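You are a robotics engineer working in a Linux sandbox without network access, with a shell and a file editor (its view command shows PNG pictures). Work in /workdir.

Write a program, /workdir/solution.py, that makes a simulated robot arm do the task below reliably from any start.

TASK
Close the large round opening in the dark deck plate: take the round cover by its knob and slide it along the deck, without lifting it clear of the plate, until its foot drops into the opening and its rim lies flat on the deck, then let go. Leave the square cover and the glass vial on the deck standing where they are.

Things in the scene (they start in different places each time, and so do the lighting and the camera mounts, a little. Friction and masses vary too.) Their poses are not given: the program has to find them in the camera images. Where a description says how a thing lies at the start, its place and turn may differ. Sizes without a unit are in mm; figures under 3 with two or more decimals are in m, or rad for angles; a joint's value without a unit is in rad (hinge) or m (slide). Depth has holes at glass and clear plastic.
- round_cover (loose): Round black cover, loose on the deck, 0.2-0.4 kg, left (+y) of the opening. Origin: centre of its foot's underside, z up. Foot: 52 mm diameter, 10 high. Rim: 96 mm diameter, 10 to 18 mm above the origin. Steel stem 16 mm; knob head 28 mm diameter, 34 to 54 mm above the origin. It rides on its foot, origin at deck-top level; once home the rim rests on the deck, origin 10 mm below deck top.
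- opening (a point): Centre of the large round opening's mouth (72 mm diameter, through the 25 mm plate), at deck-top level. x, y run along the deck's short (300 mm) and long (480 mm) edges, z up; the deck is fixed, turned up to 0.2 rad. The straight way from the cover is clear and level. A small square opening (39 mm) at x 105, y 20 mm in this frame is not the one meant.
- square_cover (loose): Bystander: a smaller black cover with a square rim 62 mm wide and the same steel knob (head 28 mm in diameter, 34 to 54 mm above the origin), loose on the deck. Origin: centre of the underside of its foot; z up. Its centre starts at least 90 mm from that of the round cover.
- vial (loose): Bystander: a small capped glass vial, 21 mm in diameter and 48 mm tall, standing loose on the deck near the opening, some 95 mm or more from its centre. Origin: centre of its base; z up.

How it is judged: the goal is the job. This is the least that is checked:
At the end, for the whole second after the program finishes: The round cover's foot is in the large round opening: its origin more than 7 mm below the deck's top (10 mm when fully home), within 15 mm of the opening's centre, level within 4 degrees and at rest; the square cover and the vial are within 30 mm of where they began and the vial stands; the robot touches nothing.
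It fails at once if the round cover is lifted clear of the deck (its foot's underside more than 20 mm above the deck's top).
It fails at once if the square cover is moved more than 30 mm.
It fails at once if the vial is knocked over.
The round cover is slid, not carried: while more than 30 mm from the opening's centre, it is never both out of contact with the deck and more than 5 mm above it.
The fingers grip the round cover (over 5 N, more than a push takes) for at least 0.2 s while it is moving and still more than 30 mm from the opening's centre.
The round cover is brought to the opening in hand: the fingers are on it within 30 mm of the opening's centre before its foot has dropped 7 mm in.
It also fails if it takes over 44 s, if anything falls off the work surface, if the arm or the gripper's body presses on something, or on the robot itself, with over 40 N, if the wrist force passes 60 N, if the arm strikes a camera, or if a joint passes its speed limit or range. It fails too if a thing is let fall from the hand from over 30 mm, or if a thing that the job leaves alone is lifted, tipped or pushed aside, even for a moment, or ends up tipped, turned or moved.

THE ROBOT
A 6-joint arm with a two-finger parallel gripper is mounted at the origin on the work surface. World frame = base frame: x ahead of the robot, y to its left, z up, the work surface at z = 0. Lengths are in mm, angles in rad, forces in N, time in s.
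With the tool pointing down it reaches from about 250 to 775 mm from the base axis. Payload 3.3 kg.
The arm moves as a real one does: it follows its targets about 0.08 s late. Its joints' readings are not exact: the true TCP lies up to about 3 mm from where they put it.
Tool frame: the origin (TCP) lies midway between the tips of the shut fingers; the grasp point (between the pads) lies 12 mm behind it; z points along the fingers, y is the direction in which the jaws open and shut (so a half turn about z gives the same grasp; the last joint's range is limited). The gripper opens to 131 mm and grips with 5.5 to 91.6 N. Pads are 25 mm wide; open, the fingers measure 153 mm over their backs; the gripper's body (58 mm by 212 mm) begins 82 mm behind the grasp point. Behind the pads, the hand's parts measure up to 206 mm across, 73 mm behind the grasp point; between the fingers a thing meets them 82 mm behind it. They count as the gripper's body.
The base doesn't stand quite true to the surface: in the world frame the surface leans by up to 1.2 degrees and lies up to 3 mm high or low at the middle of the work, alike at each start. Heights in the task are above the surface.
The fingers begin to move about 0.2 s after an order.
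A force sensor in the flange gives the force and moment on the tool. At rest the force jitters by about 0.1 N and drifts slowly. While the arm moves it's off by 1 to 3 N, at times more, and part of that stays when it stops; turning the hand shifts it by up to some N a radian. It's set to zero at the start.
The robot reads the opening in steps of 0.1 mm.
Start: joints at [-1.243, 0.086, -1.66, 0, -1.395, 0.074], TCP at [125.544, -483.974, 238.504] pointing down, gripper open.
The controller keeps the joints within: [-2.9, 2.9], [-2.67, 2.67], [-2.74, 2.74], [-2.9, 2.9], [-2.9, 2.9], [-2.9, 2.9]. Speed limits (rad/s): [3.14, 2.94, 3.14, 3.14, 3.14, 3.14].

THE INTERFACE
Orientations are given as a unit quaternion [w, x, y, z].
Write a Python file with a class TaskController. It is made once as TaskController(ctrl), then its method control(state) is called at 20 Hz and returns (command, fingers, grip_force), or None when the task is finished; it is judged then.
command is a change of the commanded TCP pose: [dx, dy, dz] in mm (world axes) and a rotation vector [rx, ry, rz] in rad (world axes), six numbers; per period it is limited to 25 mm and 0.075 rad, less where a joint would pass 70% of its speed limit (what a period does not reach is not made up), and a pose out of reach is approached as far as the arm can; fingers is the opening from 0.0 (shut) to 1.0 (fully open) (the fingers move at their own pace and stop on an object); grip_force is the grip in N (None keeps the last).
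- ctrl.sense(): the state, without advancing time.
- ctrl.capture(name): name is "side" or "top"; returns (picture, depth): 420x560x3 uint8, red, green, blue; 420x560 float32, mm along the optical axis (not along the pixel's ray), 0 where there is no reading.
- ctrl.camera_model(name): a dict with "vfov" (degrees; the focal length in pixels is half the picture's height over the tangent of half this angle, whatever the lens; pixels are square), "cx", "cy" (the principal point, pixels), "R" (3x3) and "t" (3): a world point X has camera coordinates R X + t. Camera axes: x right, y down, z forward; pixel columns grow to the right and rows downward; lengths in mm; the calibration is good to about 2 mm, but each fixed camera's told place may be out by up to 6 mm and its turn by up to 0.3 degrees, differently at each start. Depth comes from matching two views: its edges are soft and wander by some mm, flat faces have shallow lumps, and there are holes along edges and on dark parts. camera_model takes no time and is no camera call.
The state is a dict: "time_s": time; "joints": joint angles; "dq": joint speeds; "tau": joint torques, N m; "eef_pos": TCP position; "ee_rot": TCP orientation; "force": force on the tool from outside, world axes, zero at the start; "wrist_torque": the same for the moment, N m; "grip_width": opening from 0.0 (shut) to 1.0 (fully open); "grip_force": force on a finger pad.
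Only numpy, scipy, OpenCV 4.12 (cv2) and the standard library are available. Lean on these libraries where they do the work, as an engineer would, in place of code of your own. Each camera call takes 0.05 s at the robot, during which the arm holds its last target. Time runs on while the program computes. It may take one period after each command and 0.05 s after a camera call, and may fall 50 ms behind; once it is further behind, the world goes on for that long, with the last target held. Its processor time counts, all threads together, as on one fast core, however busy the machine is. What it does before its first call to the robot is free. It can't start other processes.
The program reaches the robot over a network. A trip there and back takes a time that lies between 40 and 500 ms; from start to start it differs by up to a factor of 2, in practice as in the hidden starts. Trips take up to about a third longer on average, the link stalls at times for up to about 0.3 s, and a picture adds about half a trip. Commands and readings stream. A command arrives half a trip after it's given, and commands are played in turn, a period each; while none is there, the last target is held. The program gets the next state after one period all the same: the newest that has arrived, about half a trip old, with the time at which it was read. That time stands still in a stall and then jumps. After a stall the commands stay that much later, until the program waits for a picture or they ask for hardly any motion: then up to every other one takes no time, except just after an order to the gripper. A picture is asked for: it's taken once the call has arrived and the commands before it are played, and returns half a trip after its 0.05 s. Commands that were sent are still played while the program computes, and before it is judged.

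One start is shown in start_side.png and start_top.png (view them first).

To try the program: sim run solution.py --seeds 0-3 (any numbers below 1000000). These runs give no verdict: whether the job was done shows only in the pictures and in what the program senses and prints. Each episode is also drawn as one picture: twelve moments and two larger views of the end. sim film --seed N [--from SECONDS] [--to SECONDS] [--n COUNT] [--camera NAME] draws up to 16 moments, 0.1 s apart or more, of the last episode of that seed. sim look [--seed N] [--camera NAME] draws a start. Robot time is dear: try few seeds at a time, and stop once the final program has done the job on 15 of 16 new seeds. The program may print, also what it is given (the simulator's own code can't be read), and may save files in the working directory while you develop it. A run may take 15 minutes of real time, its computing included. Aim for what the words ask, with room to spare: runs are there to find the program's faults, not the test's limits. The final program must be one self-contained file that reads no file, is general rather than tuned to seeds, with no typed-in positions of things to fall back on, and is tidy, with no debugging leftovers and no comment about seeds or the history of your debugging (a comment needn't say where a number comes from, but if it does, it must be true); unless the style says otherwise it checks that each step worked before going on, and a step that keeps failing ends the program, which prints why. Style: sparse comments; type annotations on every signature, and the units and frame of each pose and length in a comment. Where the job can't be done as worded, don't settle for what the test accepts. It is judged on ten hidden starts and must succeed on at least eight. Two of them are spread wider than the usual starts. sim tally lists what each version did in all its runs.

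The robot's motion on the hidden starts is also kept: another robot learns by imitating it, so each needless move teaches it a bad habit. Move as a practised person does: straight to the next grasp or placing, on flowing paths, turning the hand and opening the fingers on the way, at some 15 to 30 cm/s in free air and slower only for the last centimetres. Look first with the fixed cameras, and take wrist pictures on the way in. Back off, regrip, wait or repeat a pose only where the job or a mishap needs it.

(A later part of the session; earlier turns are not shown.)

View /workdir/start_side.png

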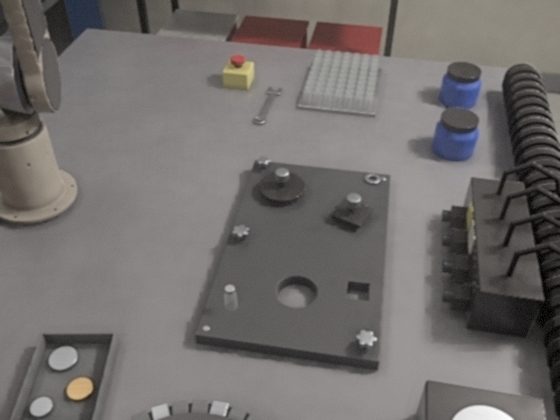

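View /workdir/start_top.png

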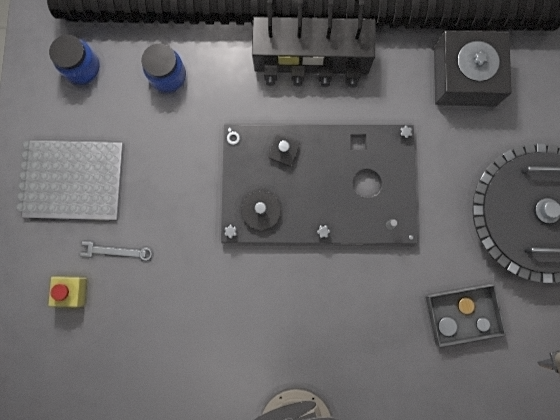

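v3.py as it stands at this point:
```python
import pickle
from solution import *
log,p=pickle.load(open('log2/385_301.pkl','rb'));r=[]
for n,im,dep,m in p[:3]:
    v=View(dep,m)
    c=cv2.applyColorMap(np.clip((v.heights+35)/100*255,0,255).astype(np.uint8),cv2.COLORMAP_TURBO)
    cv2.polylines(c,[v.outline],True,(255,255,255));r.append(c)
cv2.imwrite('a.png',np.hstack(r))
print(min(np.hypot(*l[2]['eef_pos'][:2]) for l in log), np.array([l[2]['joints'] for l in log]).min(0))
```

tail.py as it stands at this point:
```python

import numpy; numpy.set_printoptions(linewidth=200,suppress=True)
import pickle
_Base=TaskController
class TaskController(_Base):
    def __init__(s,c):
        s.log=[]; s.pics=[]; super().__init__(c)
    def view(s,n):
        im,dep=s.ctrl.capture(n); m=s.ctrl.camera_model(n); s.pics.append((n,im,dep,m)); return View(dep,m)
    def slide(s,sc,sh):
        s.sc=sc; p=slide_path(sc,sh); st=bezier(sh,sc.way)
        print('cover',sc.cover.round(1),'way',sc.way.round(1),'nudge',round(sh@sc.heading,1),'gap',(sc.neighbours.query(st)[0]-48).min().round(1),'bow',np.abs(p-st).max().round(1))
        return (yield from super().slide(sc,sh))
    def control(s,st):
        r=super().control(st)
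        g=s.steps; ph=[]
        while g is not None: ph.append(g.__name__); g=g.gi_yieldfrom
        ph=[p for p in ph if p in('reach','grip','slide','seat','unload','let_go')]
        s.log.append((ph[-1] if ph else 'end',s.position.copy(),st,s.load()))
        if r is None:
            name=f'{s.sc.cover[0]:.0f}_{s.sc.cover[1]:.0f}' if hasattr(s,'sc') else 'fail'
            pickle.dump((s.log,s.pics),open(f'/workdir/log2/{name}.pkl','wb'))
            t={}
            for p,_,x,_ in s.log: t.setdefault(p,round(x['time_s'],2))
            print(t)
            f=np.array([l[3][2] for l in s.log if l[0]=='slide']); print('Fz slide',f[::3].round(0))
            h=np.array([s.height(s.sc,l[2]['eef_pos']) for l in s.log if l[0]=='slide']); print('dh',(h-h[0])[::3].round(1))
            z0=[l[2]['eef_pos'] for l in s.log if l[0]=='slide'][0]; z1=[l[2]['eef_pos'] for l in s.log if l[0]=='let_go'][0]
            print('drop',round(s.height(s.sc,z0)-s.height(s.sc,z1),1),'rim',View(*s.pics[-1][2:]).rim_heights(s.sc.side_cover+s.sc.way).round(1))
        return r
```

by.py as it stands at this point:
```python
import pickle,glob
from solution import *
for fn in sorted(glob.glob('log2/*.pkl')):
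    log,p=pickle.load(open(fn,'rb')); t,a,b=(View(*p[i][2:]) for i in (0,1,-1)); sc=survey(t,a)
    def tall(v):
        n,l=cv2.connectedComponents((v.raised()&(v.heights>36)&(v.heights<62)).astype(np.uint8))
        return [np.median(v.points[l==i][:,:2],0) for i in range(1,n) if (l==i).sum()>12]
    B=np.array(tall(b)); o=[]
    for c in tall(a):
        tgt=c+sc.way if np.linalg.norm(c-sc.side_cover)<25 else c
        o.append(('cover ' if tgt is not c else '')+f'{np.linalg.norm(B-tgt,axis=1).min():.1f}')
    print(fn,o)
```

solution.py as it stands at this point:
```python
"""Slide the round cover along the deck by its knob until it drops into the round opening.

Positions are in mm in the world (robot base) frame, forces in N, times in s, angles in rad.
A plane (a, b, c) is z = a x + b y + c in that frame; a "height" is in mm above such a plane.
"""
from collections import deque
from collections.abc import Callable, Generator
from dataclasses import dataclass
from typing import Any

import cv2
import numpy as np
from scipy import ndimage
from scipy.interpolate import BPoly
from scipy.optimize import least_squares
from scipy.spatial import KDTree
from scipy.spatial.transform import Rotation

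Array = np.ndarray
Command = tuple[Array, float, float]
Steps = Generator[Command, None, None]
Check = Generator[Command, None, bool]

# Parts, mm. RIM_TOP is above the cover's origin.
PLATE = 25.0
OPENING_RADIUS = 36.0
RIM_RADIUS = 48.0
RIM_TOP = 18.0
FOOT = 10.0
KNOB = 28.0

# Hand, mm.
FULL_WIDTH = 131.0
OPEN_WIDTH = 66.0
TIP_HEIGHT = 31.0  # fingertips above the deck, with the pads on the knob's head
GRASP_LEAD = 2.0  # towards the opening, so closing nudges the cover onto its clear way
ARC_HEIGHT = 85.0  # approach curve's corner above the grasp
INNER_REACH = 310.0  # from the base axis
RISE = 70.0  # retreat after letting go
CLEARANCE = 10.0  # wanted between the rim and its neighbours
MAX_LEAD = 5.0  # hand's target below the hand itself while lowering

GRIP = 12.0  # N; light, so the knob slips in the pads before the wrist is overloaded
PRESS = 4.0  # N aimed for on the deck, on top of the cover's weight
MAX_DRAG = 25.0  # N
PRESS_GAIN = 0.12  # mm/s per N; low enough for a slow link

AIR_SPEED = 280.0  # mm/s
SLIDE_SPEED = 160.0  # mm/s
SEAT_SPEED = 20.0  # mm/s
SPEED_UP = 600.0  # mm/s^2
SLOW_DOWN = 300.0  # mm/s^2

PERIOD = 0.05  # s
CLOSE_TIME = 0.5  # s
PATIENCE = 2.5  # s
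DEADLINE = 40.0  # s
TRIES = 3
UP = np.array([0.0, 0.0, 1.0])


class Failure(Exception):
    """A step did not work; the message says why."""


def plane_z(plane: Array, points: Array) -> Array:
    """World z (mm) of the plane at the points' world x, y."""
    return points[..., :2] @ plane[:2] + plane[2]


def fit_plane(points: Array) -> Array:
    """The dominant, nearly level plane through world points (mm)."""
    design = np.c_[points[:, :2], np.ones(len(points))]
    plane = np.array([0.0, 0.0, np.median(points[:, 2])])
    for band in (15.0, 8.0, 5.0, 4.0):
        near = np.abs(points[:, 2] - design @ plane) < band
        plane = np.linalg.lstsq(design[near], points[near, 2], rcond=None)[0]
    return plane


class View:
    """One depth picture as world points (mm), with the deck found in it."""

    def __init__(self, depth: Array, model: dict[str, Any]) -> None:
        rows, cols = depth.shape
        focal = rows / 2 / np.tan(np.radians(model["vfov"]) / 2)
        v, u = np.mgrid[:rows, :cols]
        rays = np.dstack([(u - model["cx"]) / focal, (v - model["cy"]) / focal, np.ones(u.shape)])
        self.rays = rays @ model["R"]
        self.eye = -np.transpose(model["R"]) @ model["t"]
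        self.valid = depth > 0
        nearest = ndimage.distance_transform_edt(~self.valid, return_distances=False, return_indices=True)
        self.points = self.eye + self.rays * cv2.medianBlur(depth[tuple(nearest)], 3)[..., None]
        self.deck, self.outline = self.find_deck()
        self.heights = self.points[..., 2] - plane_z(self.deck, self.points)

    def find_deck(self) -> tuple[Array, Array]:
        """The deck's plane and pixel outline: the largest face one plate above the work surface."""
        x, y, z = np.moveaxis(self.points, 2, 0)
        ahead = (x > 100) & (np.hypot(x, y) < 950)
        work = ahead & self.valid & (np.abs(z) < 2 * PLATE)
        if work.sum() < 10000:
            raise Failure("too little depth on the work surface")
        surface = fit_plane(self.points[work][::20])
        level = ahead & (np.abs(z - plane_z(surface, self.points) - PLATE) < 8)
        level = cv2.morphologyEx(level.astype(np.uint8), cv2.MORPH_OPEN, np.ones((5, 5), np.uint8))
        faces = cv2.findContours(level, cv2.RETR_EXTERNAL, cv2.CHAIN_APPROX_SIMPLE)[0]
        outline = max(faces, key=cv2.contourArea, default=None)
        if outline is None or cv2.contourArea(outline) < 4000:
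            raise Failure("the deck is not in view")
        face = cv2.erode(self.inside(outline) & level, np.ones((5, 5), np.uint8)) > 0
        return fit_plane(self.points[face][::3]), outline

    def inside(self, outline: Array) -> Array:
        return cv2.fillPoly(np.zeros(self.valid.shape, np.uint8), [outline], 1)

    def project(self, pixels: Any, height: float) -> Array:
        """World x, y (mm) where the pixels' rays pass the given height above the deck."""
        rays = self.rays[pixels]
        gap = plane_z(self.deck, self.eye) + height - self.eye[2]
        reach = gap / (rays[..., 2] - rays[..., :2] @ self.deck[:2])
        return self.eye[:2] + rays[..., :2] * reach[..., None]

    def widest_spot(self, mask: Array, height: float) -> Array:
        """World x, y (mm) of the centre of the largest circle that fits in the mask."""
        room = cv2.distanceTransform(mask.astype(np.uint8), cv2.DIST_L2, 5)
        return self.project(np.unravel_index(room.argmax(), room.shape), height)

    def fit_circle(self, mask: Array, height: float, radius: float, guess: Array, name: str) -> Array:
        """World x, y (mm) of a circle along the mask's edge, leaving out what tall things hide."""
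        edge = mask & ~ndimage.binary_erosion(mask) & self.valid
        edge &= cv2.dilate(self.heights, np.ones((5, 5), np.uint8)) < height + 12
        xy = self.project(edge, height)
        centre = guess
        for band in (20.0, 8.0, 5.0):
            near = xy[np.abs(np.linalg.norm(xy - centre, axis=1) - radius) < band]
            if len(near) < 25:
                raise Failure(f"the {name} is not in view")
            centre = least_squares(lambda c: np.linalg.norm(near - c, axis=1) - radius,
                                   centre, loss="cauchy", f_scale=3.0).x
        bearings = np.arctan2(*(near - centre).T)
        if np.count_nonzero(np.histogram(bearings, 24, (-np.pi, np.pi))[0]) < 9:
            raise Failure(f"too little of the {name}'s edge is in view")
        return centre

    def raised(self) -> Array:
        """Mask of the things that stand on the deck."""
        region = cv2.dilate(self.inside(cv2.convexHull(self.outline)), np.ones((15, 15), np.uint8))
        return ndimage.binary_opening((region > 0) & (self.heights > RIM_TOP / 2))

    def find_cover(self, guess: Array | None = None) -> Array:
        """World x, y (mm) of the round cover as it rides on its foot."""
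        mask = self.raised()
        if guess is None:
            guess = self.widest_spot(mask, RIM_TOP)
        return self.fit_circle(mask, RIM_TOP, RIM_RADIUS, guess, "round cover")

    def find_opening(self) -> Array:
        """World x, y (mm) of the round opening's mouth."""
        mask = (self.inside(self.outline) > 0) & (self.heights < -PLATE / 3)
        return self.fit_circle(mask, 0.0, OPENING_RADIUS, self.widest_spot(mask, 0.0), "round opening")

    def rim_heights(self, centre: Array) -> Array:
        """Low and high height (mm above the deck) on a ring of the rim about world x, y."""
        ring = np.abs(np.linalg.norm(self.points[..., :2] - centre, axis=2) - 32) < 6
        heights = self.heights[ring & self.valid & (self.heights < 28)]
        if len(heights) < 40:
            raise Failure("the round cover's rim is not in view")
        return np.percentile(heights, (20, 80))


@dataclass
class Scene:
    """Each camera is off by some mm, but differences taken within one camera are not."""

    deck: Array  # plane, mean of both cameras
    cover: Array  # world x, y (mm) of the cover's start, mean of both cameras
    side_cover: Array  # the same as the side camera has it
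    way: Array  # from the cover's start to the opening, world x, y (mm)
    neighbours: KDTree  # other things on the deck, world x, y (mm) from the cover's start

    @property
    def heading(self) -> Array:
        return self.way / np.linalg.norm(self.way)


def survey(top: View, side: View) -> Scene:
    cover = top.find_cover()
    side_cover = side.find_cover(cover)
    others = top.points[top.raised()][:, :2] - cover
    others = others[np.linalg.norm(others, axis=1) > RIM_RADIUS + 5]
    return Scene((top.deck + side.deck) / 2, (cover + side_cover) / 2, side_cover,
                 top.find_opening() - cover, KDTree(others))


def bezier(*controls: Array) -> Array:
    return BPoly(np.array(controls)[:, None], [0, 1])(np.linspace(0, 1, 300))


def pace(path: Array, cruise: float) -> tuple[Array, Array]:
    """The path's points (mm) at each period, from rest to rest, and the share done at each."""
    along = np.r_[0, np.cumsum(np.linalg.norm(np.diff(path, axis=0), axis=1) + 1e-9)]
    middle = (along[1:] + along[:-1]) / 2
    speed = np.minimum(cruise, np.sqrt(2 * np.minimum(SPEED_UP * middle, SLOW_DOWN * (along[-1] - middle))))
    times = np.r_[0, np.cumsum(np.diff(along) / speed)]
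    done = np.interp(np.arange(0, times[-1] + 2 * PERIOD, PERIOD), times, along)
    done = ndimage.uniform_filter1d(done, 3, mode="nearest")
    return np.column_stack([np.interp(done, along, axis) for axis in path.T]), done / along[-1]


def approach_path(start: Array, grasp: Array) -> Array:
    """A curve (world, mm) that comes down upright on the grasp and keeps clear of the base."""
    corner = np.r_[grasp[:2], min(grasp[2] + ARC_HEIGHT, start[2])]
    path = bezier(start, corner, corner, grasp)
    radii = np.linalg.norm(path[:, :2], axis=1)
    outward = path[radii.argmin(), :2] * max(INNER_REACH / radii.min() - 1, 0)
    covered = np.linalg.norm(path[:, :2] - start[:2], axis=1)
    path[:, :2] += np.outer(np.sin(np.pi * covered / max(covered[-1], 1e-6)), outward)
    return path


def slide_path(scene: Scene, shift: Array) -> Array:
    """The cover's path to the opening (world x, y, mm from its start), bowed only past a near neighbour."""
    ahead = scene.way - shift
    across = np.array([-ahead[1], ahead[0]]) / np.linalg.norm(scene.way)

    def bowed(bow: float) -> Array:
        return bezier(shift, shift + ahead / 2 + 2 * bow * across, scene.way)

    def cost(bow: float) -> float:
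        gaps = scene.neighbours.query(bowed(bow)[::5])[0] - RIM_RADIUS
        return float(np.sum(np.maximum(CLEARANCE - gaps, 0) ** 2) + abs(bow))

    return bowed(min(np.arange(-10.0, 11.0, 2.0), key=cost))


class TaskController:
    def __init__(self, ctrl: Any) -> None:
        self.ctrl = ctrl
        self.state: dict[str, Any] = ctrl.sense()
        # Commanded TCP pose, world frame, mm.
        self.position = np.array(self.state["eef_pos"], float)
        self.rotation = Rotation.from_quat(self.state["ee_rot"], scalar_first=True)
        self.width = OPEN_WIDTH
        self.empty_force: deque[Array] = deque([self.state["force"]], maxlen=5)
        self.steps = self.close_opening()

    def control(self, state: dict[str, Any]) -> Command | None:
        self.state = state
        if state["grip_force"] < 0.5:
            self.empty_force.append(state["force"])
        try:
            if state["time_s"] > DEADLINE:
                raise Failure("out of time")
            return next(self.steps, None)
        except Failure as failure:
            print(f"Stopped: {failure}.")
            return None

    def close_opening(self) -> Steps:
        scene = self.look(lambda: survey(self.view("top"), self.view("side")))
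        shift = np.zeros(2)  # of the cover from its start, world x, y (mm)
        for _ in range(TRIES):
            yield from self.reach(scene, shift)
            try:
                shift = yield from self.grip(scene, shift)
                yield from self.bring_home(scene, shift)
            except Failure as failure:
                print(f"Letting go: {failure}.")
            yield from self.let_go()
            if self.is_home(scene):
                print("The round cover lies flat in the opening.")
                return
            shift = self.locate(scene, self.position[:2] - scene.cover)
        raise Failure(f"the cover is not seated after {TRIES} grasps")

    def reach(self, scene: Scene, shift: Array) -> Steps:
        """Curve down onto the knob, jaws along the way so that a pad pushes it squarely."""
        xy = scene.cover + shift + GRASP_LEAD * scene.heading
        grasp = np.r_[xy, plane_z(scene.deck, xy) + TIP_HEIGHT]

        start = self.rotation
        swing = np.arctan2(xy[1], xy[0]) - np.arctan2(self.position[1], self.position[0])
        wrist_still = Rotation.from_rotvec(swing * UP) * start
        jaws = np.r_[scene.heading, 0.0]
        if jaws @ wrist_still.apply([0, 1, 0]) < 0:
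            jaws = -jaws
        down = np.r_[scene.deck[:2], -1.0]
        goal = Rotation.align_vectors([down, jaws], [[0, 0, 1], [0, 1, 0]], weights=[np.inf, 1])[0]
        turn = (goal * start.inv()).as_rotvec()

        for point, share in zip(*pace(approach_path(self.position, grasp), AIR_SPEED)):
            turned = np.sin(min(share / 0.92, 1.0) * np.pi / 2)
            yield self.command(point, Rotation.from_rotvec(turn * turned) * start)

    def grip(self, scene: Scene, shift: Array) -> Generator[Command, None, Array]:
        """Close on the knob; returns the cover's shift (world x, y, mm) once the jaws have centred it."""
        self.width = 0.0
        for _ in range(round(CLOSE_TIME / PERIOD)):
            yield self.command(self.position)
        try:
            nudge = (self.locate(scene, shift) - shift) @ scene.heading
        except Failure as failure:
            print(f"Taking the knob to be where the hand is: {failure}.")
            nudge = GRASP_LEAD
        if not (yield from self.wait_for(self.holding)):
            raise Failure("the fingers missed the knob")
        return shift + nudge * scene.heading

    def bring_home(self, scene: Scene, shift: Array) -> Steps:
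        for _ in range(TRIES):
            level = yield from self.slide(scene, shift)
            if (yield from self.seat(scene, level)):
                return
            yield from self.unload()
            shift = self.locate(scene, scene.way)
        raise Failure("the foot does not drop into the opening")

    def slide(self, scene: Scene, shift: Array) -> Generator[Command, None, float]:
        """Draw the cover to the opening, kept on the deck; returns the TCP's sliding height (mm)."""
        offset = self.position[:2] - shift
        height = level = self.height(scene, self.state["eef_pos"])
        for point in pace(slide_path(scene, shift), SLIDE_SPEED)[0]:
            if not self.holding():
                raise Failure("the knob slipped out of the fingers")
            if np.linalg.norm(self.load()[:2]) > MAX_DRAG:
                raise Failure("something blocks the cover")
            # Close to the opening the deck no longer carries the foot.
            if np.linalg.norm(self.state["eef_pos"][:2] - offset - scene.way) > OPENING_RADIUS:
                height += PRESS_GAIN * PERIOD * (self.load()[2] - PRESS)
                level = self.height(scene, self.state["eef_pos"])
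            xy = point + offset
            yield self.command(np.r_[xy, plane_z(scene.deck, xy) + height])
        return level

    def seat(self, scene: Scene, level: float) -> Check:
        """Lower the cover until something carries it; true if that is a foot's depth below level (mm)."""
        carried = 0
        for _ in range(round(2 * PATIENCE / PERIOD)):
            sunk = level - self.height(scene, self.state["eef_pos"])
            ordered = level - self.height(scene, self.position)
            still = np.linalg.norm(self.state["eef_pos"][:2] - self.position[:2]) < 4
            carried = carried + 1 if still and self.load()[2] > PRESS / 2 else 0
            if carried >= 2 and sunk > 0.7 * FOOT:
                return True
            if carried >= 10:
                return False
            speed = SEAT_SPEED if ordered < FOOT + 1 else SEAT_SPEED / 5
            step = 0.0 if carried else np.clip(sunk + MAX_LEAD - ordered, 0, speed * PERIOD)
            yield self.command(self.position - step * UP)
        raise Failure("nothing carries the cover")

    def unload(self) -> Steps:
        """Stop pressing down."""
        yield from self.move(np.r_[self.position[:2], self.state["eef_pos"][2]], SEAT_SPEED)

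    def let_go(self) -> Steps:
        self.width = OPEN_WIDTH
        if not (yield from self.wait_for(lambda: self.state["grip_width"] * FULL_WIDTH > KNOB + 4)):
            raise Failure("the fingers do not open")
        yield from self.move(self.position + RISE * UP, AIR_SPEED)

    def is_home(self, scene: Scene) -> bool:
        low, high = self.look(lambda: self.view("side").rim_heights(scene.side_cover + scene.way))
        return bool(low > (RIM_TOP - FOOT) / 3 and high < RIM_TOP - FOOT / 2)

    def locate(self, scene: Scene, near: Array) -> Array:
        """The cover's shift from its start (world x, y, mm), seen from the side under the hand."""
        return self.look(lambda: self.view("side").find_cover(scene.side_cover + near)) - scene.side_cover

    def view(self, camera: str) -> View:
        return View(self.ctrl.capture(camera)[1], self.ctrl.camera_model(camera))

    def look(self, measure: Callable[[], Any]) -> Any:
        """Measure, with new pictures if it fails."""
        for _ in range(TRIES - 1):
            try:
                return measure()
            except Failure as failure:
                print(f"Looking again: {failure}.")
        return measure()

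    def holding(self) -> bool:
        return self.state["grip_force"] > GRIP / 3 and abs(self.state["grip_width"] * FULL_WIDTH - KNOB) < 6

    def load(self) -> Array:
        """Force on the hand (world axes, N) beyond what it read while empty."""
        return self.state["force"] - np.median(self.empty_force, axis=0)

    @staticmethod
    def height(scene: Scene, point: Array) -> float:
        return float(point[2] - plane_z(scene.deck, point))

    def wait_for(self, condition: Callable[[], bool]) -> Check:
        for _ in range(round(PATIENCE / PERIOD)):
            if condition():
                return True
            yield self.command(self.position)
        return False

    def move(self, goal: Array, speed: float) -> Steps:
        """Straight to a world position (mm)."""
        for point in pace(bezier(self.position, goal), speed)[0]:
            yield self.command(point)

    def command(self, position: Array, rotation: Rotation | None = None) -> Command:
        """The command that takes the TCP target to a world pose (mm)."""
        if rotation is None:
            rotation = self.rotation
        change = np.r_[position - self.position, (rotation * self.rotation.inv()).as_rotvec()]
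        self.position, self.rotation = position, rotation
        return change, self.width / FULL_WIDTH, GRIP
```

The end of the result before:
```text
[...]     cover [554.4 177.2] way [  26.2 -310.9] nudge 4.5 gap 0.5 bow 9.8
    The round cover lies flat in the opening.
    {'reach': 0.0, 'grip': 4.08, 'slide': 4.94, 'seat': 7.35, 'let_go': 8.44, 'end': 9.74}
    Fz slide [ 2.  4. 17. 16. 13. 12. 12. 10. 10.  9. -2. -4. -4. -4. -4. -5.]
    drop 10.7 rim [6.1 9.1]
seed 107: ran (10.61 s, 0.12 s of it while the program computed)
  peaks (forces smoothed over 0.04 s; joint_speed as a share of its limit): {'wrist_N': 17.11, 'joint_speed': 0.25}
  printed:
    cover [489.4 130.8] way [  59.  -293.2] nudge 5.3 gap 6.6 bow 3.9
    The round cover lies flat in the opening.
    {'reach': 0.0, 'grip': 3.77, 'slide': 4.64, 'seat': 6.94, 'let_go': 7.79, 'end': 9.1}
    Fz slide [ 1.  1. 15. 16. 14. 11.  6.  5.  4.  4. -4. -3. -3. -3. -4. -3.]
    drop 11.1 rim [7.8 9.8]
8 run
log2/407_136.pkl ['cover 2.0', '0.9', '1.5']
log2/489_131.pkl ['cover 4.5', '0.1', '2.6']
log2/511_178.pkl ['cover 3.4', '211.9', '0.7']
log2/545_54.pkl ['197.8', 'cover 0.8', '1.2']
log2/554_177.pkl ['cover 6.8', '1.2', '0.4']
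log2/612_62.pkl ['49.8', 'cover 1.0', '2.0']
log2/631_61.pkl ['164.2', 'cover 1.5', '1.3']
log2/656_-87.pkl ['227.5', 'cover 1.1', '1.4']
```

```bash
cd /workdir; cat > v3.py <<'E'
import pickle
from solution import *
np.set_printoptions(precision=1,suppress=True,linewidth=200)
rows=[]
for f in ('511_178','554_177','489_131'):
    log,p=pickle.load(open(f'log2/{f}.pkl','rb'));t=View(*p[0][2:]);sc=survey(t,View(*p[1][2:]))
    c=cv2.applyColorMap(np.clip((t.heights+35)/100*255,0,255).astype(np.uint8),cv2.COLORMAP_TURBO)
    cov=t.find_cover();xy=t.project(np.s_[:,:],18)-cov
    d=KDTree(bezier(np.zeros(2),sc.way)).query(xy)[0]; c[abs(d-48)<1.2]=255
    m=t.raised(); im=p[0][1][...,::-1].copy(); im[m&(d<58),2]=255
    sl=np.s_[100:300,130:420]
    rows.append(cv2.resize(np.hstack([c[sl],im[sl],p[1][1][100:300,150:440,::-1],p[-1][1][100:300,150:440,::-1]]),None,fx=1.7,fy=1.7))
    S=[l for l in log if l[0]=='slide']; h=lambda q:q[2]-plane_z(sc.deck,q); h0=h(S[0][2]['eef_pos'])
    print(f,sc.deck*1000); print(np.array([[h(l[1])-h0,h(l[2]['eef_pos'])-h0,l[3][2],np.linalg.norm(l[2]['eef_pos'][:2]-S[-1][1][:2])] for l in S[::2]]).T)
cv2.imwrite('a.png',np.vstack(rows))
E
python3 v3.py
```

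View /workdir/a.png

```text
511_178 [   -8.2     3.1 27728.4]
[[ -0.   -0.    0.    0.2   0.3   0.5   0.6   0.8   0.9   1.    1.1   1.2   1.3   1.4   1.5   1.6   1.7   1.8   1.9   2.    2.1   2.1   2.1   2.1]
 [  0.   -0.   -0.   -0.1  -0.1  -0.    0.    0.    0.1   0.1   0.2   0.2   0.2   0.3   0.3   0.4   0.4   0.5   0.5   0.6   0.6   0.5   0.5   0.4]
 [ -0.4   4.9   6.1  17.9  17.3  16.5  14.6  14.2  14.6  13.1  13.5  12.5  12.8  12.9  12.9  12.3  11.5  12.6  11.   11.6  11.4   5.3   0.1  -3.2]
 [295.8 295.8 295.8 291.9 282.  266.6 250.6 235.5 218.4 202.4 186.4 170.5 155.9 140.  122.7 106.8  92.2  76.3  59.   44.7  30.7  18.7  10.6   4.8]]
554_177 [   -7.1    -2.  25106. ]
[[ -0.   -0.    0.    0.2   0.3   0.5   0.6   0.7   0.8   0.9   1.    1.1   1.1   1.2   1.2   1.2   1.1   1.    0.9   0.8   0.7   0.7   0.7   0.7]
 [  0.    0.   -0.1  -0.1  -0.2  -0.2  -0.2  -0.3  -0.3  -0.3  -0.4  -0.4  -0.4  -0.5  -0.5  -0.4  -0.4   0.1   0.5   0.9   1.    0.9   0.9   0.9]
 [  2.4   2.2  10.1  17.3  16.8  14.5  13.1  13.9  12.4  11.8  10.2  10.   10.   10.1   2.9  -2.2  -5.3  -2.9  -4.1  -3.5  -3.5  -3.6  -4.1  -4.2]
 [307.6 307.6 307.5 305.1 294.9 279.8 263.4 247.3 231.3 214.1 198.1 183.5 167.6 153.  135.9 118.2 103.7  83.1  67.6  49.8  35.4  23.   11.2   5. ]]
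489_131 [   -6.4    -4.  26431.9]
[[ -0.   -0.   -0.1   0.    0.2   0.3   0.5   0.6   0.6   0.7   0.7   0.7   0.7   0.7   0.7   0.6   0.5   0.4   0.3   0.2   0.2   0.2   0.2]
 [  0.   -0.   -0.   -0.1  -0.2  -0.2  -0.3  -0.4  -0.4  -0.5  -0.5  -0.6  -0.6  -0.7  -0.7  -0.7  -0.5  -0.    0.4   0.5   0.4   0.3   0.4]
 [  1.4   1.4   4.   14.7  16.   14.8  14.2  11.8   9.9   6.4   4.3   5.    3.9   3.5   0.6  -4.   -3.4  -3.   -2.7  -4.1  -3.8  -3.9  -2.2]
 [293.5 293.5 293.4 289.1 277.  261.5 246.6 229.1 214.6 198.5 183.8 166.3 150.4 134.4 118.4 103.   84.5  69.1  51.2  38.   22.2  12.    5.5]]
```

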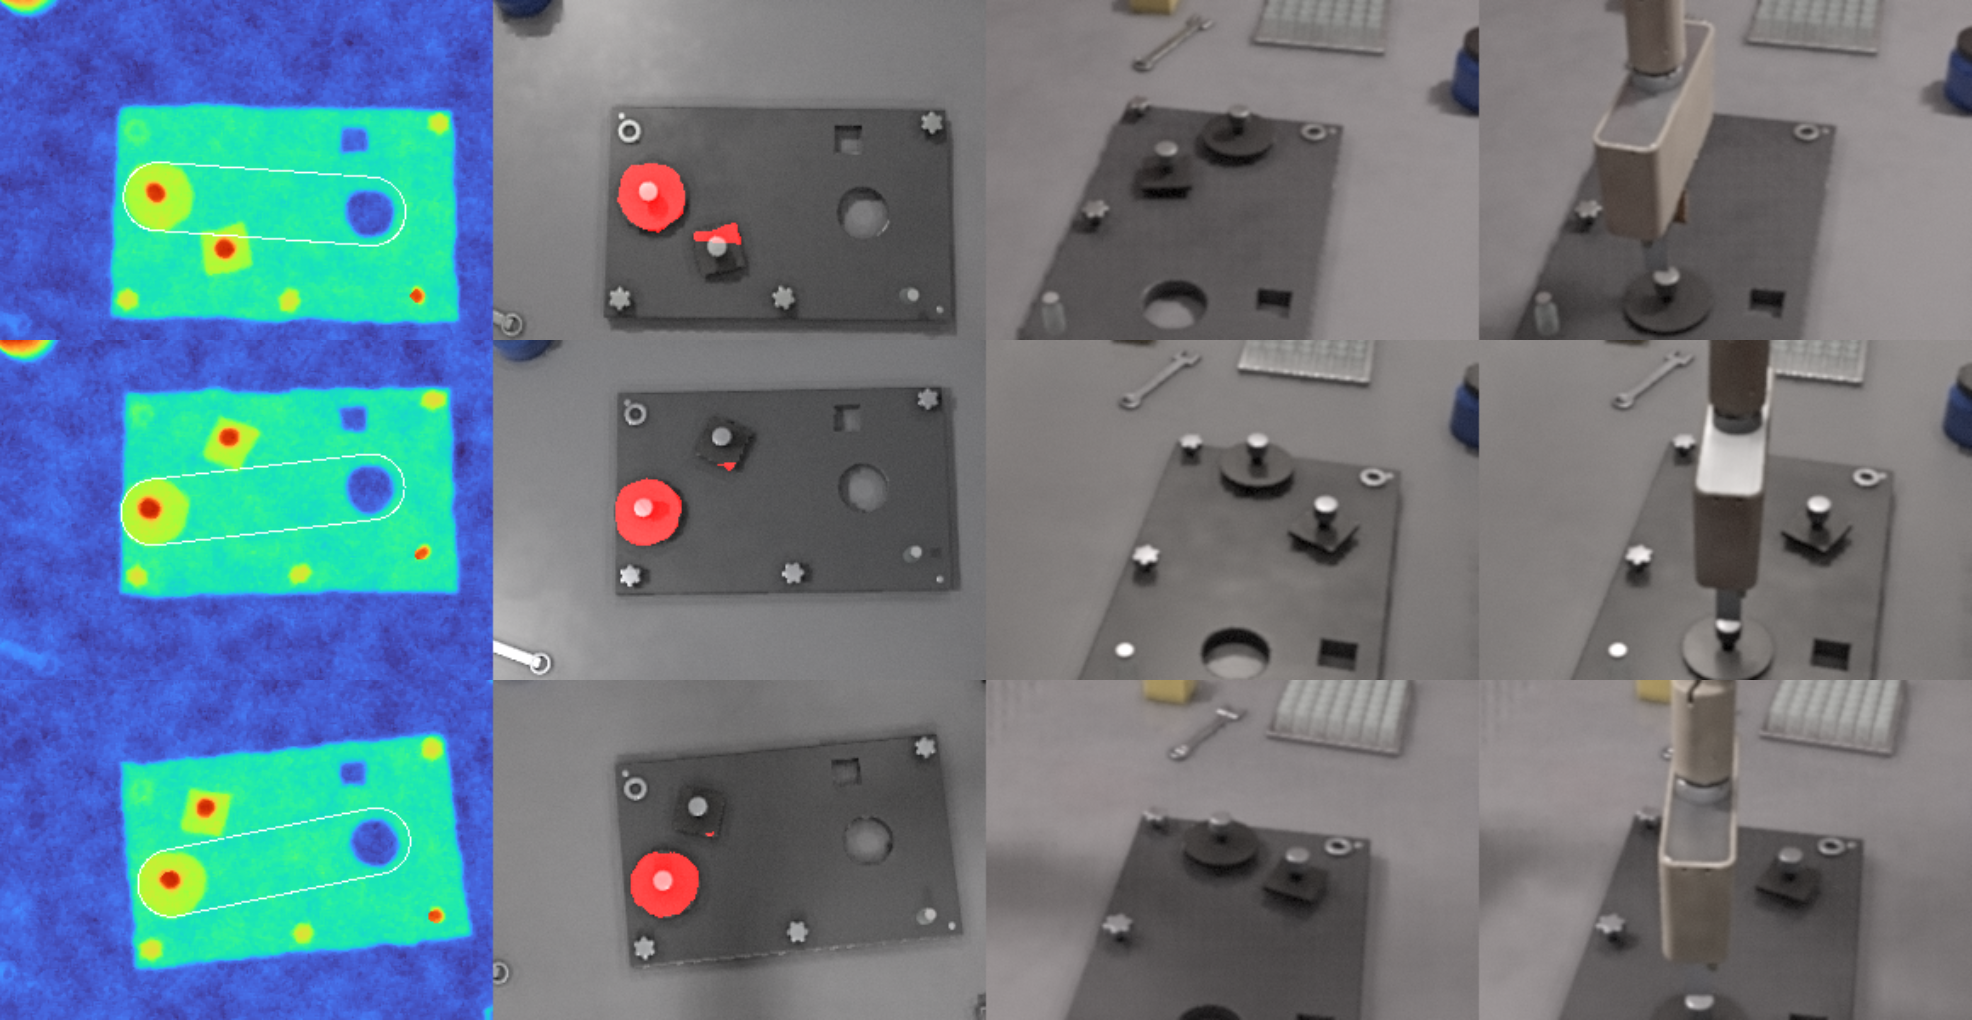

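```bash
cd /workdir; mkdir -p keep; cp log2/* keep/; python3 - <<'E'
s=open('solution.py').read()
def rep(a,b):
    global s
    assert s.count(a)==1,a
    s=s.replace(a,b)
a=s.index("def slide_path("); b=s.index("class TaskController")
s=s[:a]+'''def slide_path(scene: Scene, shift: Array) -> Array:
    """The cover's path to the opening (world x, y, mm from its start), straight unless something is near."""
    line = np.linspace(shift, scene.way, 6)
    length = np.linalg.norm(scene.way - shift) + 1e-6
    across = (scene.way - shift) @ np.array([[0.0, 1.0], [-1.0, 0.0]]) / length
    along = np.linspace(0, length, 40)

    def gaps(points: Array) -> Array:
        return np.minimum(scene.neighbours.query(points)[0] - RIM_RADIUS,
                          scene.pits.query(points)[0] - FOOT_RADIUS + CLEARANCE / 2)

    def bent(offsets: Array, count: int) -> Array:
        return bezier(*(line + np.outer(np.pad(offsets, 1), across)), count=count)

    def residuals(offsets: Array) -> Array:
        shortfall = np.maximum(wanted - gaps(bent(offsets, len(along))), 0)
        return np.r_[shortfall, 0.05 * np.diff(np.pad(offsets, 1), 2)]

    # The path's ends are given, so the gap there can only open gradually.
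    first, last = gaps(line[[0, -1]])
    wanted = np.minimum(CLEARANCE, np.minimum(first + along / 5, last + along[::-1] / 5))
    for bow in (0.0, 80.0, -80.0):
        fit = least_squares(residuals, np.full(4, bow), x_scale=20.0, ftol=1e-3, max_nfev=25)
        if fit.fun[:len(along)].max() < CLEARANCE / 2:
            return bent(fit.x, 300)
    raise Failure("there is no clear way to the opening")


'''+s[b:]
rep('''def bezier(*controls: Array) -> Array:
    return BPoly(np.array(controls)[:, None], [0, 1])(np.linspace(0, 1, 300))''','''def bezier(*controls: Array, count: int = 300) -> Array:
    return BPoly(np.array(controls)[:, None], [0, 1])(np.linspace(0, 1, count))''')
rep('''
    @property
    def heading(self) -> Array:
        return self.way / np.linalg.norm(self.way)
''','''    pits: KDTree  # where the deck would not carry the foot, likewise
''')
a=s.index("    others = top.points"); b=s.index("def bezier")
s=s[:a]+'''    way = top.find_opening() - cover
    others = top.points[top.raised()][:, :2] - cover
    others = others[np.linalg.norm(others, axis=1) > RIM_RADIUS + 4]
    pits = top.project(top.sunken(), 0.0) - cover
    pits = pits[np.linalg.norm(pits - way, axis=1) > OPENING_RADIUS + 10]
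    return Scene((top.deck + side.deck) / 2, (cover + side_cover) / 2, side_cover, way, KDTree(others), KDTree(pits))


'''+s[b:]
rep('''        self.heights = self.points[..., 2] - plane_z(self.deck, self.points)
''','''        self.heights = self.points[..., 2] - plane_z(self.deck, self.points)
        self.region = cv2.dilate(self.inside(cv2.convexHull(self.outline)), np.ones((15, 15), np.uint8)) > 0
''')
rep('''        region = cv2.dilate(self.inside(cv2.convexHull(self.outline)), np.ones((15, 15), np.uint8))
        return ndimage.binary_opening((region > 0) & (self.heights > RIM_TOP / 2))
''','''        return ndimage.binary_opening(self.region & (self.heights > RIM_TOP / 2))

    def sunken(self) -> Array:
        """Mask of the deck's openings and of a margin beyond its edge."""
        return ndimage.binary_opening(self.region & (self.heights < -PLATE / 3))
''')
rep("(self.inside(self.outline) > 0) & (self.heights < -PLATE / 3)","(self.inside(self.outline) > 0) & self.sunken()")
rep("FOOT = 10.0\n","FOOT = 10.0\nFOOT_RADIUS = 26.0\n")
rep("CLEARANCE = 10.0","CLEARANCE = 14.0")
rep("MAX_LEAD =","PRELOAD = 0.5  # hand's target below the level at which the foot touches\nMAX_LEAD =")
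rep("PRESS = 4.0  # N aimed for on the deck, on top of the cover's weight","PRESS = 10.0  # N on the deck at least, so the joints' friction does not lift the foot\nCONTACT = 2.0  # N")
rep("self.load()[2] > PRESS / 2","self.load()[2] > CONTACT")
rep("""            yield from self.reach(scene, shift)
            try:
                shift = yield from self.grip(scene, shift)
""","""            heading = slide_path(scene, shift)[20] - shift
            heading /= np.linalg.norm(heading)
            yield from self.reach(scene, shift, heading)
            try:
                shift = yield from self.grip(scene, shift, heading)
""")
rep("def reach(self, scene: Scene, shift: Array)","def reach(self, scene: Scene, shift: Array, heading: Array)")
rep("def grip(self, scene: Scene, shift: Array)","def grip(self, scene: Scene, shift: Array, heading: Array)")
s=s.replace("scene.heading","heading")
rep("jaws along the way so","jaws along the slide's heading so")
rep("# towards the opening, so closing","# along the slide, so closing")
rep("""        height = level = self.height(scene, self.state["eef_pos"])
""","""        first = level = self.height(scene, self.state["eef_pos"])
        height = level - PRELOAD
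""")
rep("""                height += PRESS_GAIN * PERIOD * (self.load()[2] - PRESS)
                level = self.height(scene, self.state["eef_pos"])
""","""                if self.load()[2] > CONTACT:
                    level = self.height(scene, self.state["eef_pos"])
                height += PRESS_GAIN * PERIOD * (self.load()[2] - PRESS)
                height = min(height, max(first, level) - PRELOAD)
""")
open('solution.py','w').write(s)
t=open('tail.py').read().replace("round(sh@sc.heading,1)","sh.round(1)").replace("'bow',","'->',(sc.neighbours.query(p)[0]-48).min().round(1),'bow',")
t=t.replace("            name=f","            im,dep=s.ctrl.capture('top'); s.pics.insert(2,('top',im,dep,s.ctrl.camera_model('top')))\n            name=f")
open('tail.py','w').write(t)
E
cat > off2.py <<'E'
import pickle,glob,time,dataclasses
from solution import *
np.set_printoptions(precision=1,suppress=True,linewidth=200)
for fn in sorted(glob.glob('keep/*.pkl')):
    log,p=pickle.load(open(fn,'rb'));sc=survey(View(*p[0][2:]),View(*p[1][2:]))
    t=time.process_time();q=slide_path(sc,np.zeros(2));t=time.process_time()-t;st=bezier(np.zeros(2),sc.way)
    print(fn,(sc.neighbours.query(st)[0]-48).min().round(1),(sc.neighbours.query(q)[0]-48).min().round(1),'pit',(sc.pits.query(q)[0]-26).min().round(1),'bow',np.linalg.norm(q-st,axis=1).max().round(1),f'{t:.3f}')
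# synthetic squares near the way
rng=np.random.default_rng(0); g=np.mgrid[-30:31:2,-30:31:2].reshape(2,-1).T; img=np.full((4*330,8*240,3),255,np.uint8); res=[];k=0
for i in range(400):
    L=rng.uniform(110,320); way=np.array([0,-L]); c=np.array([rng.choice([-1,1])*rng.uniform(45,100),rng.uniform(-L,60)]); a=rng.uniform(0,1.6)
    sq=g@np.array([[np.cos(a),np.sin(a)],[-np.sin(a),np.cos(a)]])+c
    if np.linalg.norm(c)<90 or np.linalg.norm(sq,axis=1).min()<49 or np.linalg.norm(sq-way,axis=1).min()<58: continue
    s2=dataclasses.replace(sc,way=way,neighbours=KDTree(sq[np.linalg.norm(sq,axis=1)>52]),pits=KDTree([[900,900]]))
    t=time.process_time()
    try:q=slide_path(s2,np.zeros(2))
    except Failure: print('fail',c,L);continue
    t=time.process_time()-t; d=KDTree(sq).query(q)[0]-48; res.append((d.min(),d[0],t))
    if k<32 and np.abs(q[:,0]).max()>12:
        o=np.array([k%8*240+120,k//8*330+50]);k+=1;P=lambda x:(o+x*[.75,-.75]).astype(np.int32)
        for x in P(sq): cv2.circle(img,x,1,(0,0,200))
        for x in P(q[::25]): cv2.circle(img,x,36,(200,200,200))
        cv2.polylines(img,[P(q)],False,(0,0,0),2)
res=np.array(res);print(len(res),res[np.argsort(res[:,0])[:8],:2],res[:,2].max(),(res[res[:,1]>14,0]).min());cv2.imwrite('a.png',img)
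E
python3 off2.py
```

View /workdir/a.png

```text
keep/407_136.pkl 27.2 27.2 pit 60.8 bow 0.0 0.004
keep/489_131.pkl 6.6 14.0 pit 35.6 bow 9.3 0.014
keep/511_178.pkl -18.9 4.1 pit 36.3 bow 34.6 0.018
keep/545_54.pkl 46.1 46.1 pit 32.6 bow 0.0 0.002
keep/554_177.pkl 0.5 13.9 pit 27.1 bow 13.9 0.014
keep/612_62.pkl 32.9 32.9 pit 47.0 bow 0.0 0.003
keep/631_61.pkl 57.5 57.5 pit 34.0 bow 0.0 0.003
keep/656_-87.pkl 1.2 4.1 pit 31.9 bow 14.7 0.012
172 [[1.2 1.2]
 [2.3 2.3]
 [3.1 3.1]
 [3.4 3.4]
 [3.5 3.5]
 [3.7 3.7]
 [3.8 3.8]
 [3.9 3.9]] 0.011235629000000191 10.11853591231894
```

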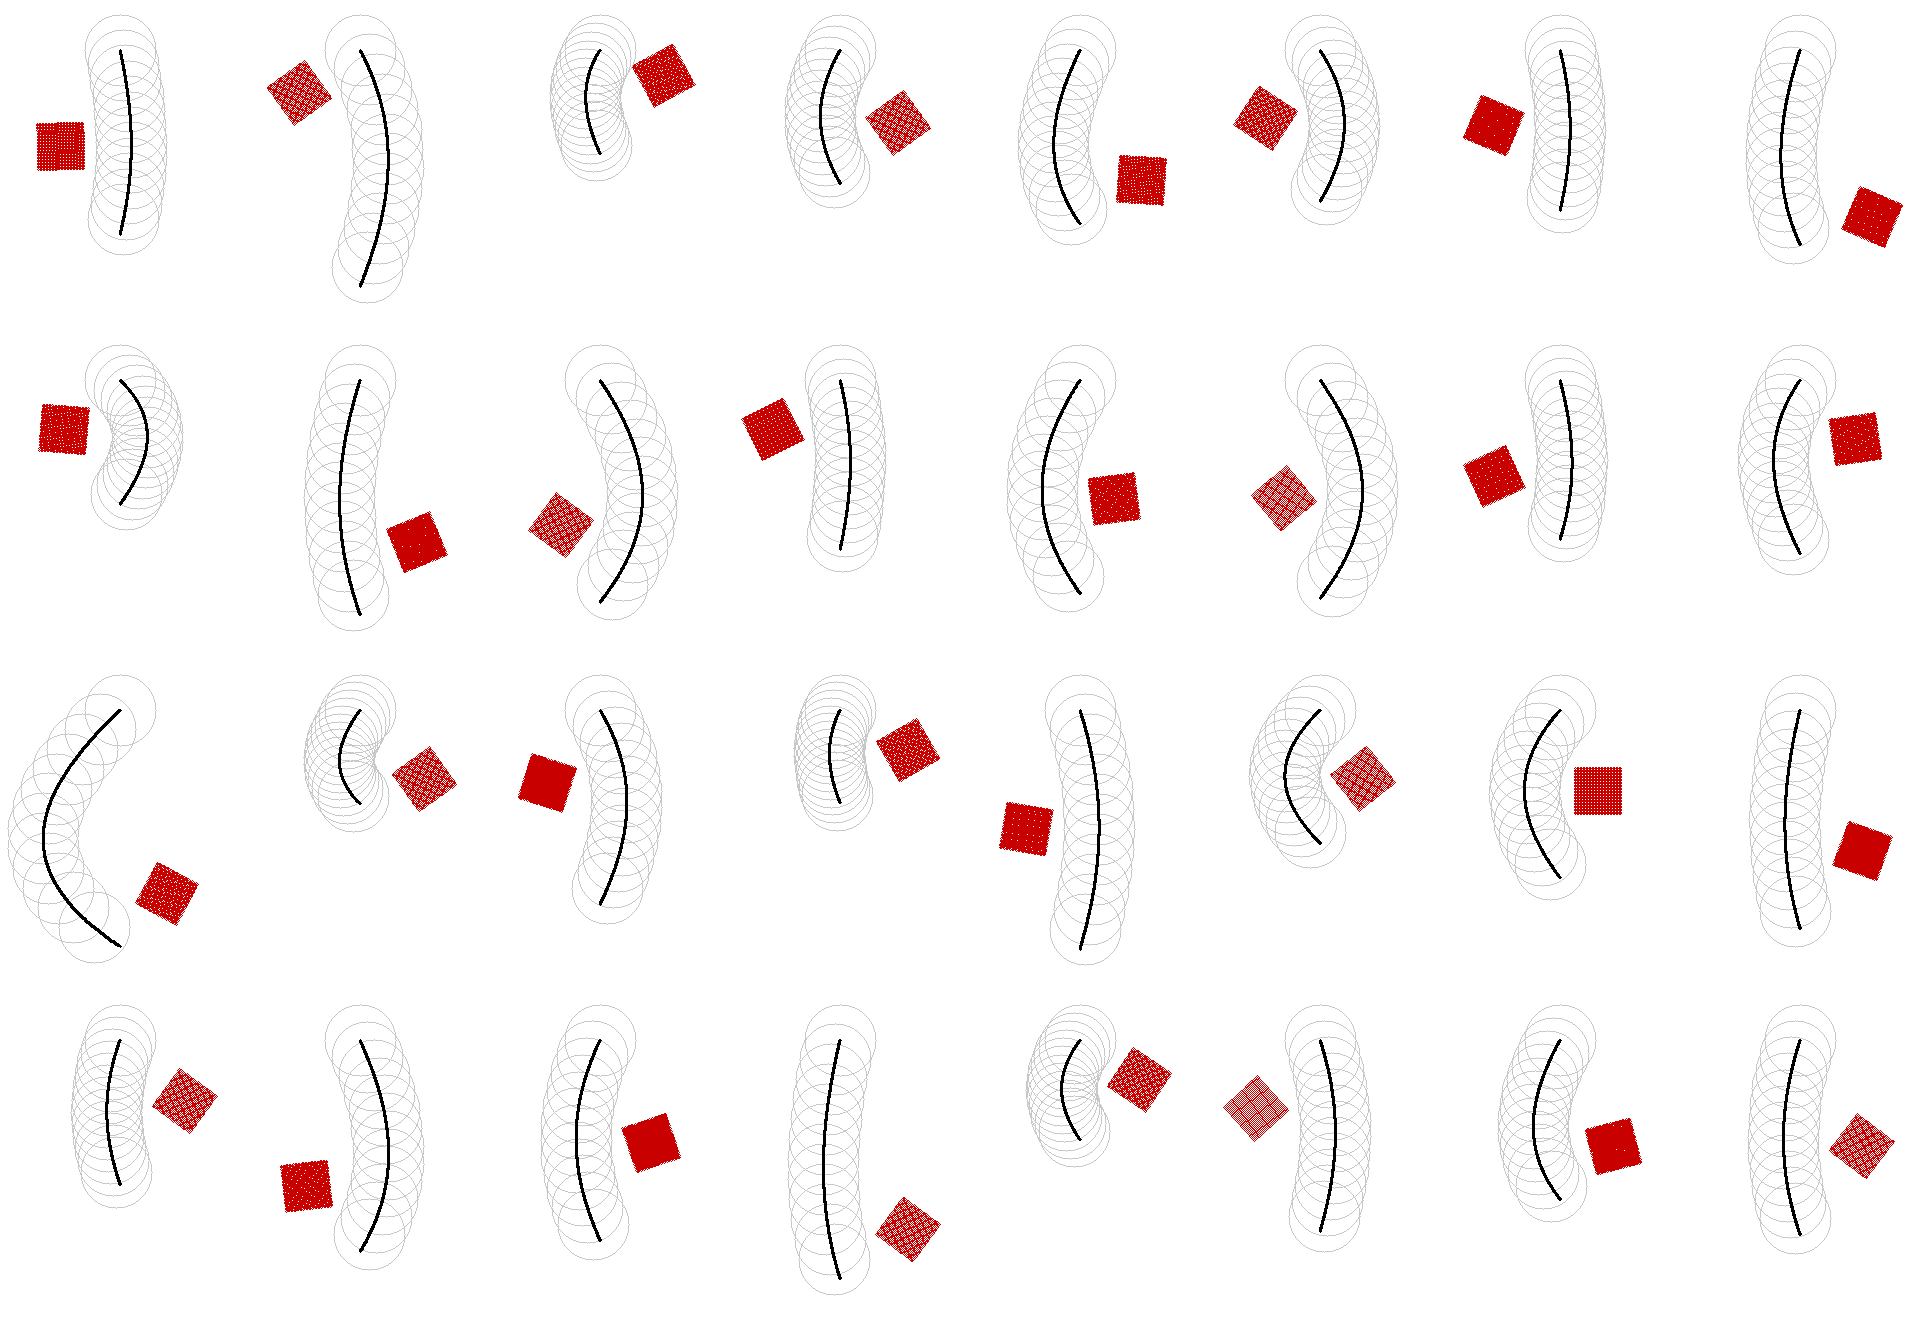

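```bash
cd /workdir; python3 - <<'E'
s=open('solution.py').read()
def rep(a,b):
    global s
    assert s.count(a)==1,a
    s=s.replace(a,b)
a=s.index("    others = top.points"); b=s.index("def bezier")
s=s[:a]+'''    points = top.points[..., :2] - cover
    others = top.raised() & (np.linalg.norm(points, axis=2) > RIM_RADIUS + 4)
    others = ndimage.binary_opening(others, np.ones((3, 3)))  # drops slivers of the rim's own soft edge
    pits = top.project(top.sunken(), 0.0) - cover
    pits = pits[np.linalg.norm(pits - way, axis=1) > OPENING_RADIUS + 10]
    return Scene((top.deck + side.deck) / 2, (cover + side_cover) / 2, side_cover, way,
                 KDTree(points[others]), KDTree(pits))


'''+s[b:]
rep("0.05 * np.diff(np.pad(offsets, 1), 2)]","0.05 * np.diff(np.pad(offsets, 1), 2), 0.02 * offsets]")
open('solution.py','w').write(s)
E
python3 off2.py; python3 - <<'E'
import pickle,glob,sys
sys.path.insert(0,'/workdir')
from solution import *
for fn in sorted(glob.glob('/workdir/data/*.pkl')):
    d=pickle.load(open(fn,'rb'))
    for k in ('top','top2'):
        s=survey(View(d[k][1],d['top_m']),View(d['side'][1],d['side_m']));q=slide_path(s,np.zeros(2));st=bezier(np.zeros(2),s.way)
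        print((s.neighbours.query(st)[0]-48).min().round(1),(s.pits.query(st)[0]-26).min().round(1),np.abs(q-st).max().round(1),end=' | ')
E
cat > by.py <<'E'
import pickle,glob
from solution import *
tiles=[]
for fn in sorted(glob.glob('log2/*.pkl')):
    log,p=pickle.load(open(fn,'rb')); t,a,t2,b=(View(*p[i][2:]) for i in (0,1,2,-1)); sc=survey(t,a)
    def tall(v):
        n,l=cv2.connectedComponents((v.raised()&(v.heights>36)&(v.heights<62)).astype(np.uint8))
        return [np.median(v.points[l==i][:,:2],0) for i in range(1,n) if (l==i).sum()>12]
    A=[c for c in tall(t) if np.linalg.norm(c-t.find_cover())>25]; o=[]
    for c in A:
        e=[]
        for u,v in ((t,t2),(a,b)):
            U=np.array(tall(u)); c0=U[np.linalg.norm(U-c,axis=1).argmin()]; V=np.array(tall(v)+[[0,0]]); e.append(np.linalg.norm(V-c0,axis=1).min())
        o.append(np.round(e,1).tolist())
    print(fn,'bystander shift [top, side] (large = hidden)',o)
    c=max(A,key=lambda c:c[1]); d=np.linalg.norm(t.project(np.s_[:,:],18)-c,axis=2); v,u=np.unravel_index(d.argmin(),d.shape)
    tiles.append(np.vstack([cv2.resize(cv2.convertScaleAbs(p[i][1][v-25:v+25,u-25:u+25],alpha=2.2),(200,200),interpolation=cv2.INTER_CUBIC) for i in (0,2)]))
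cv2.imwrite('a.png',np.vstack([np.hstack((tiles[i:i+8]+[tiles[0]*0]*8)[:8]) for i in range(0,len(tiles),8)]))
E
rm log2/*; cat solution.py tail.py > dbg.py; sim run dbg.py --seeds 105-107 | grep -v drawn; python3 by.py
```

View /workdir/a.png

```text
keep/407_136.pkl 27.2 27.2 pit 60.8 bow 0.0 0.004
keep/489_131.pkl 6.6 13.9 pit 35.6 bow 8.9 0.013
keep/511_178.pkl -18.9 13.9 pit 36.3 bow 34.1 0.020
keep/545_54.pkl 46.1 46.1 pit 32.6 bow 0.0 0.003
keep/554_177.pkl 2.5 13.9 pit 27.1 bow 11.7 0.013
keep/612_62.pkl 32.9 32.9 pit 47.0 bow 0.0 0.003
keep/631_61.pkl 57.5 57.5 pit 34.0 bow 0.0 0.003
keep/656_-87.pkl 59.7 59.7 pit 18.2 bow 0.0 0.002
172 [[1.2 1.2]
 [2.3 2.3]
 [3.1 3.1]
 [3.4 3.4]
 [3.5 3.5]
 [3.7 3.7]
 [3.8 3.8]
 [3.9 3.9]] 0.01043525699999992 10.11853591231894
65.4 22.8 0.0 | 65.2 21.1 0.0 | 62.8 33.7 0.0 | 64.3 29.8 0.0 | 26.9 62.1 0.0 | 25.6 59.0 0.0 | 9.7 34.8 4.8 | 10.3 32.9 4.3 | 20.9 46.6 0.0 | 19.6 48.8 0.0 | 41.3 42.5 0.0 | 39.9 44.5 0.0 | seed 105: ran (10.77 s, 0.17 s of it while the program computed)
  peaks (forces smoothed over 0.04 s; joint_speed as a share of its limit): {'wrist_N': 23.52, 'joint_speed': 0.25}
  printed:
    cover [511.8 177.1] way [ -18.  -296.4] nudge [ 0.2 -0.5] gap -18.8 -> 13.9 bow 33.9
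    The round cover lies flat in the opening.
    {'reach': 0.0, 'grip': 4.03, 'slide': 4.53, 'seat': 7.14, 'let_go': 7.95, 'end': 9.19}
    Fz slide [ 1.  5. 14. 17. 16. 16. 12. 23. 22. 24. 24. 22. 23. 23. 13.  0.]
    dh [ 0.  -0.  -0.1 -0.1  0.   0.1  0.2  0.2  0.2  0.3  0.3  0.4  0.4  0.5 -0.1 -1.9]
    drop 10.0 rim [7.2 9.9]
seed 106: ran (11.08 s, 0.08 s of it while the program computed)
  peaks (forces smoothed over 0.04 s; joint_speed as a share of its limit): {'wrist_N': 22.56, 'joint_speed': 0.24}
  printed:
    cover [553.9 177.5] way [  26.2 -310.9] nudge [-0.2 -4. ] gap 2.9 -> 14.0 bow 11.4
    The round cover lies flat in the opening.
    {'reach': 0.0, 'grip': 4.07, 'slide': 4.95, 'seat': 7.35, 'let_go': 8.2, 'end': 9.51}
    Fz slide [ 2.  7. 21. 20. 19. 19. 20. 19. 18. 17. 12. 12. 12. 12. 11.  8.]
    dh [ 0.  -0.  -0.2 -0.2 -0.3 -0.4 -0.5 -0.5 -0.6 -0.7 -0.7 -0.7 -0.8 -0.9 -0.9 -1.3]
    drop 11.0 rim [6.7 9.7]
seed 107: ran (10.71 s, 0.13 s of it while the program computed)
  peaks (forces smoothed over 0.04 s; joint_speed as a share of its limit): {'wrist_N': 22.68, 'joint_speed': 0.25}
  printed:
    cover [489.4 130.8] way [  59.  -293.2] nudge [ 0.4 -5.2] gap 7.1 -> 13.9 bow 8.3
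    The round cover lies flat in the opening.
    {'reach': 0.0, 'grip': 3.8, 'slide': 4.64, 'seat': 6.94, 'let_go': 7.79, 'end': 9.1}
    Fz slide [ 1.  3. 24. 21. 20. 18. 16. 13. 13. 13. 11. 12. 12. 12. 10. -3.]
    dh [ 0.  -0.  -0.2 -0.2 -0.4 -0.5 -0.5 -0.6 -0.7 -0.8 -0.9 -1.  -1.  -1.1 -1.3 -2.1]
    drop 11.2 rim [7.8 9.8]
3 run
log2/489_131.pkl bystander shift [top, side] (large = hidden) [[1.5, 0.1], [354.1, 2.6]]
log2/512_177.pkl bystander shift [top, side] (large = hidden) [[1.9, 213.8], [219.4, 2.5]]
log2/554_178.pkl bystander shift [top, side] (large = hidden) [[2.0, 0.4], [135.5, 1.1]]
```

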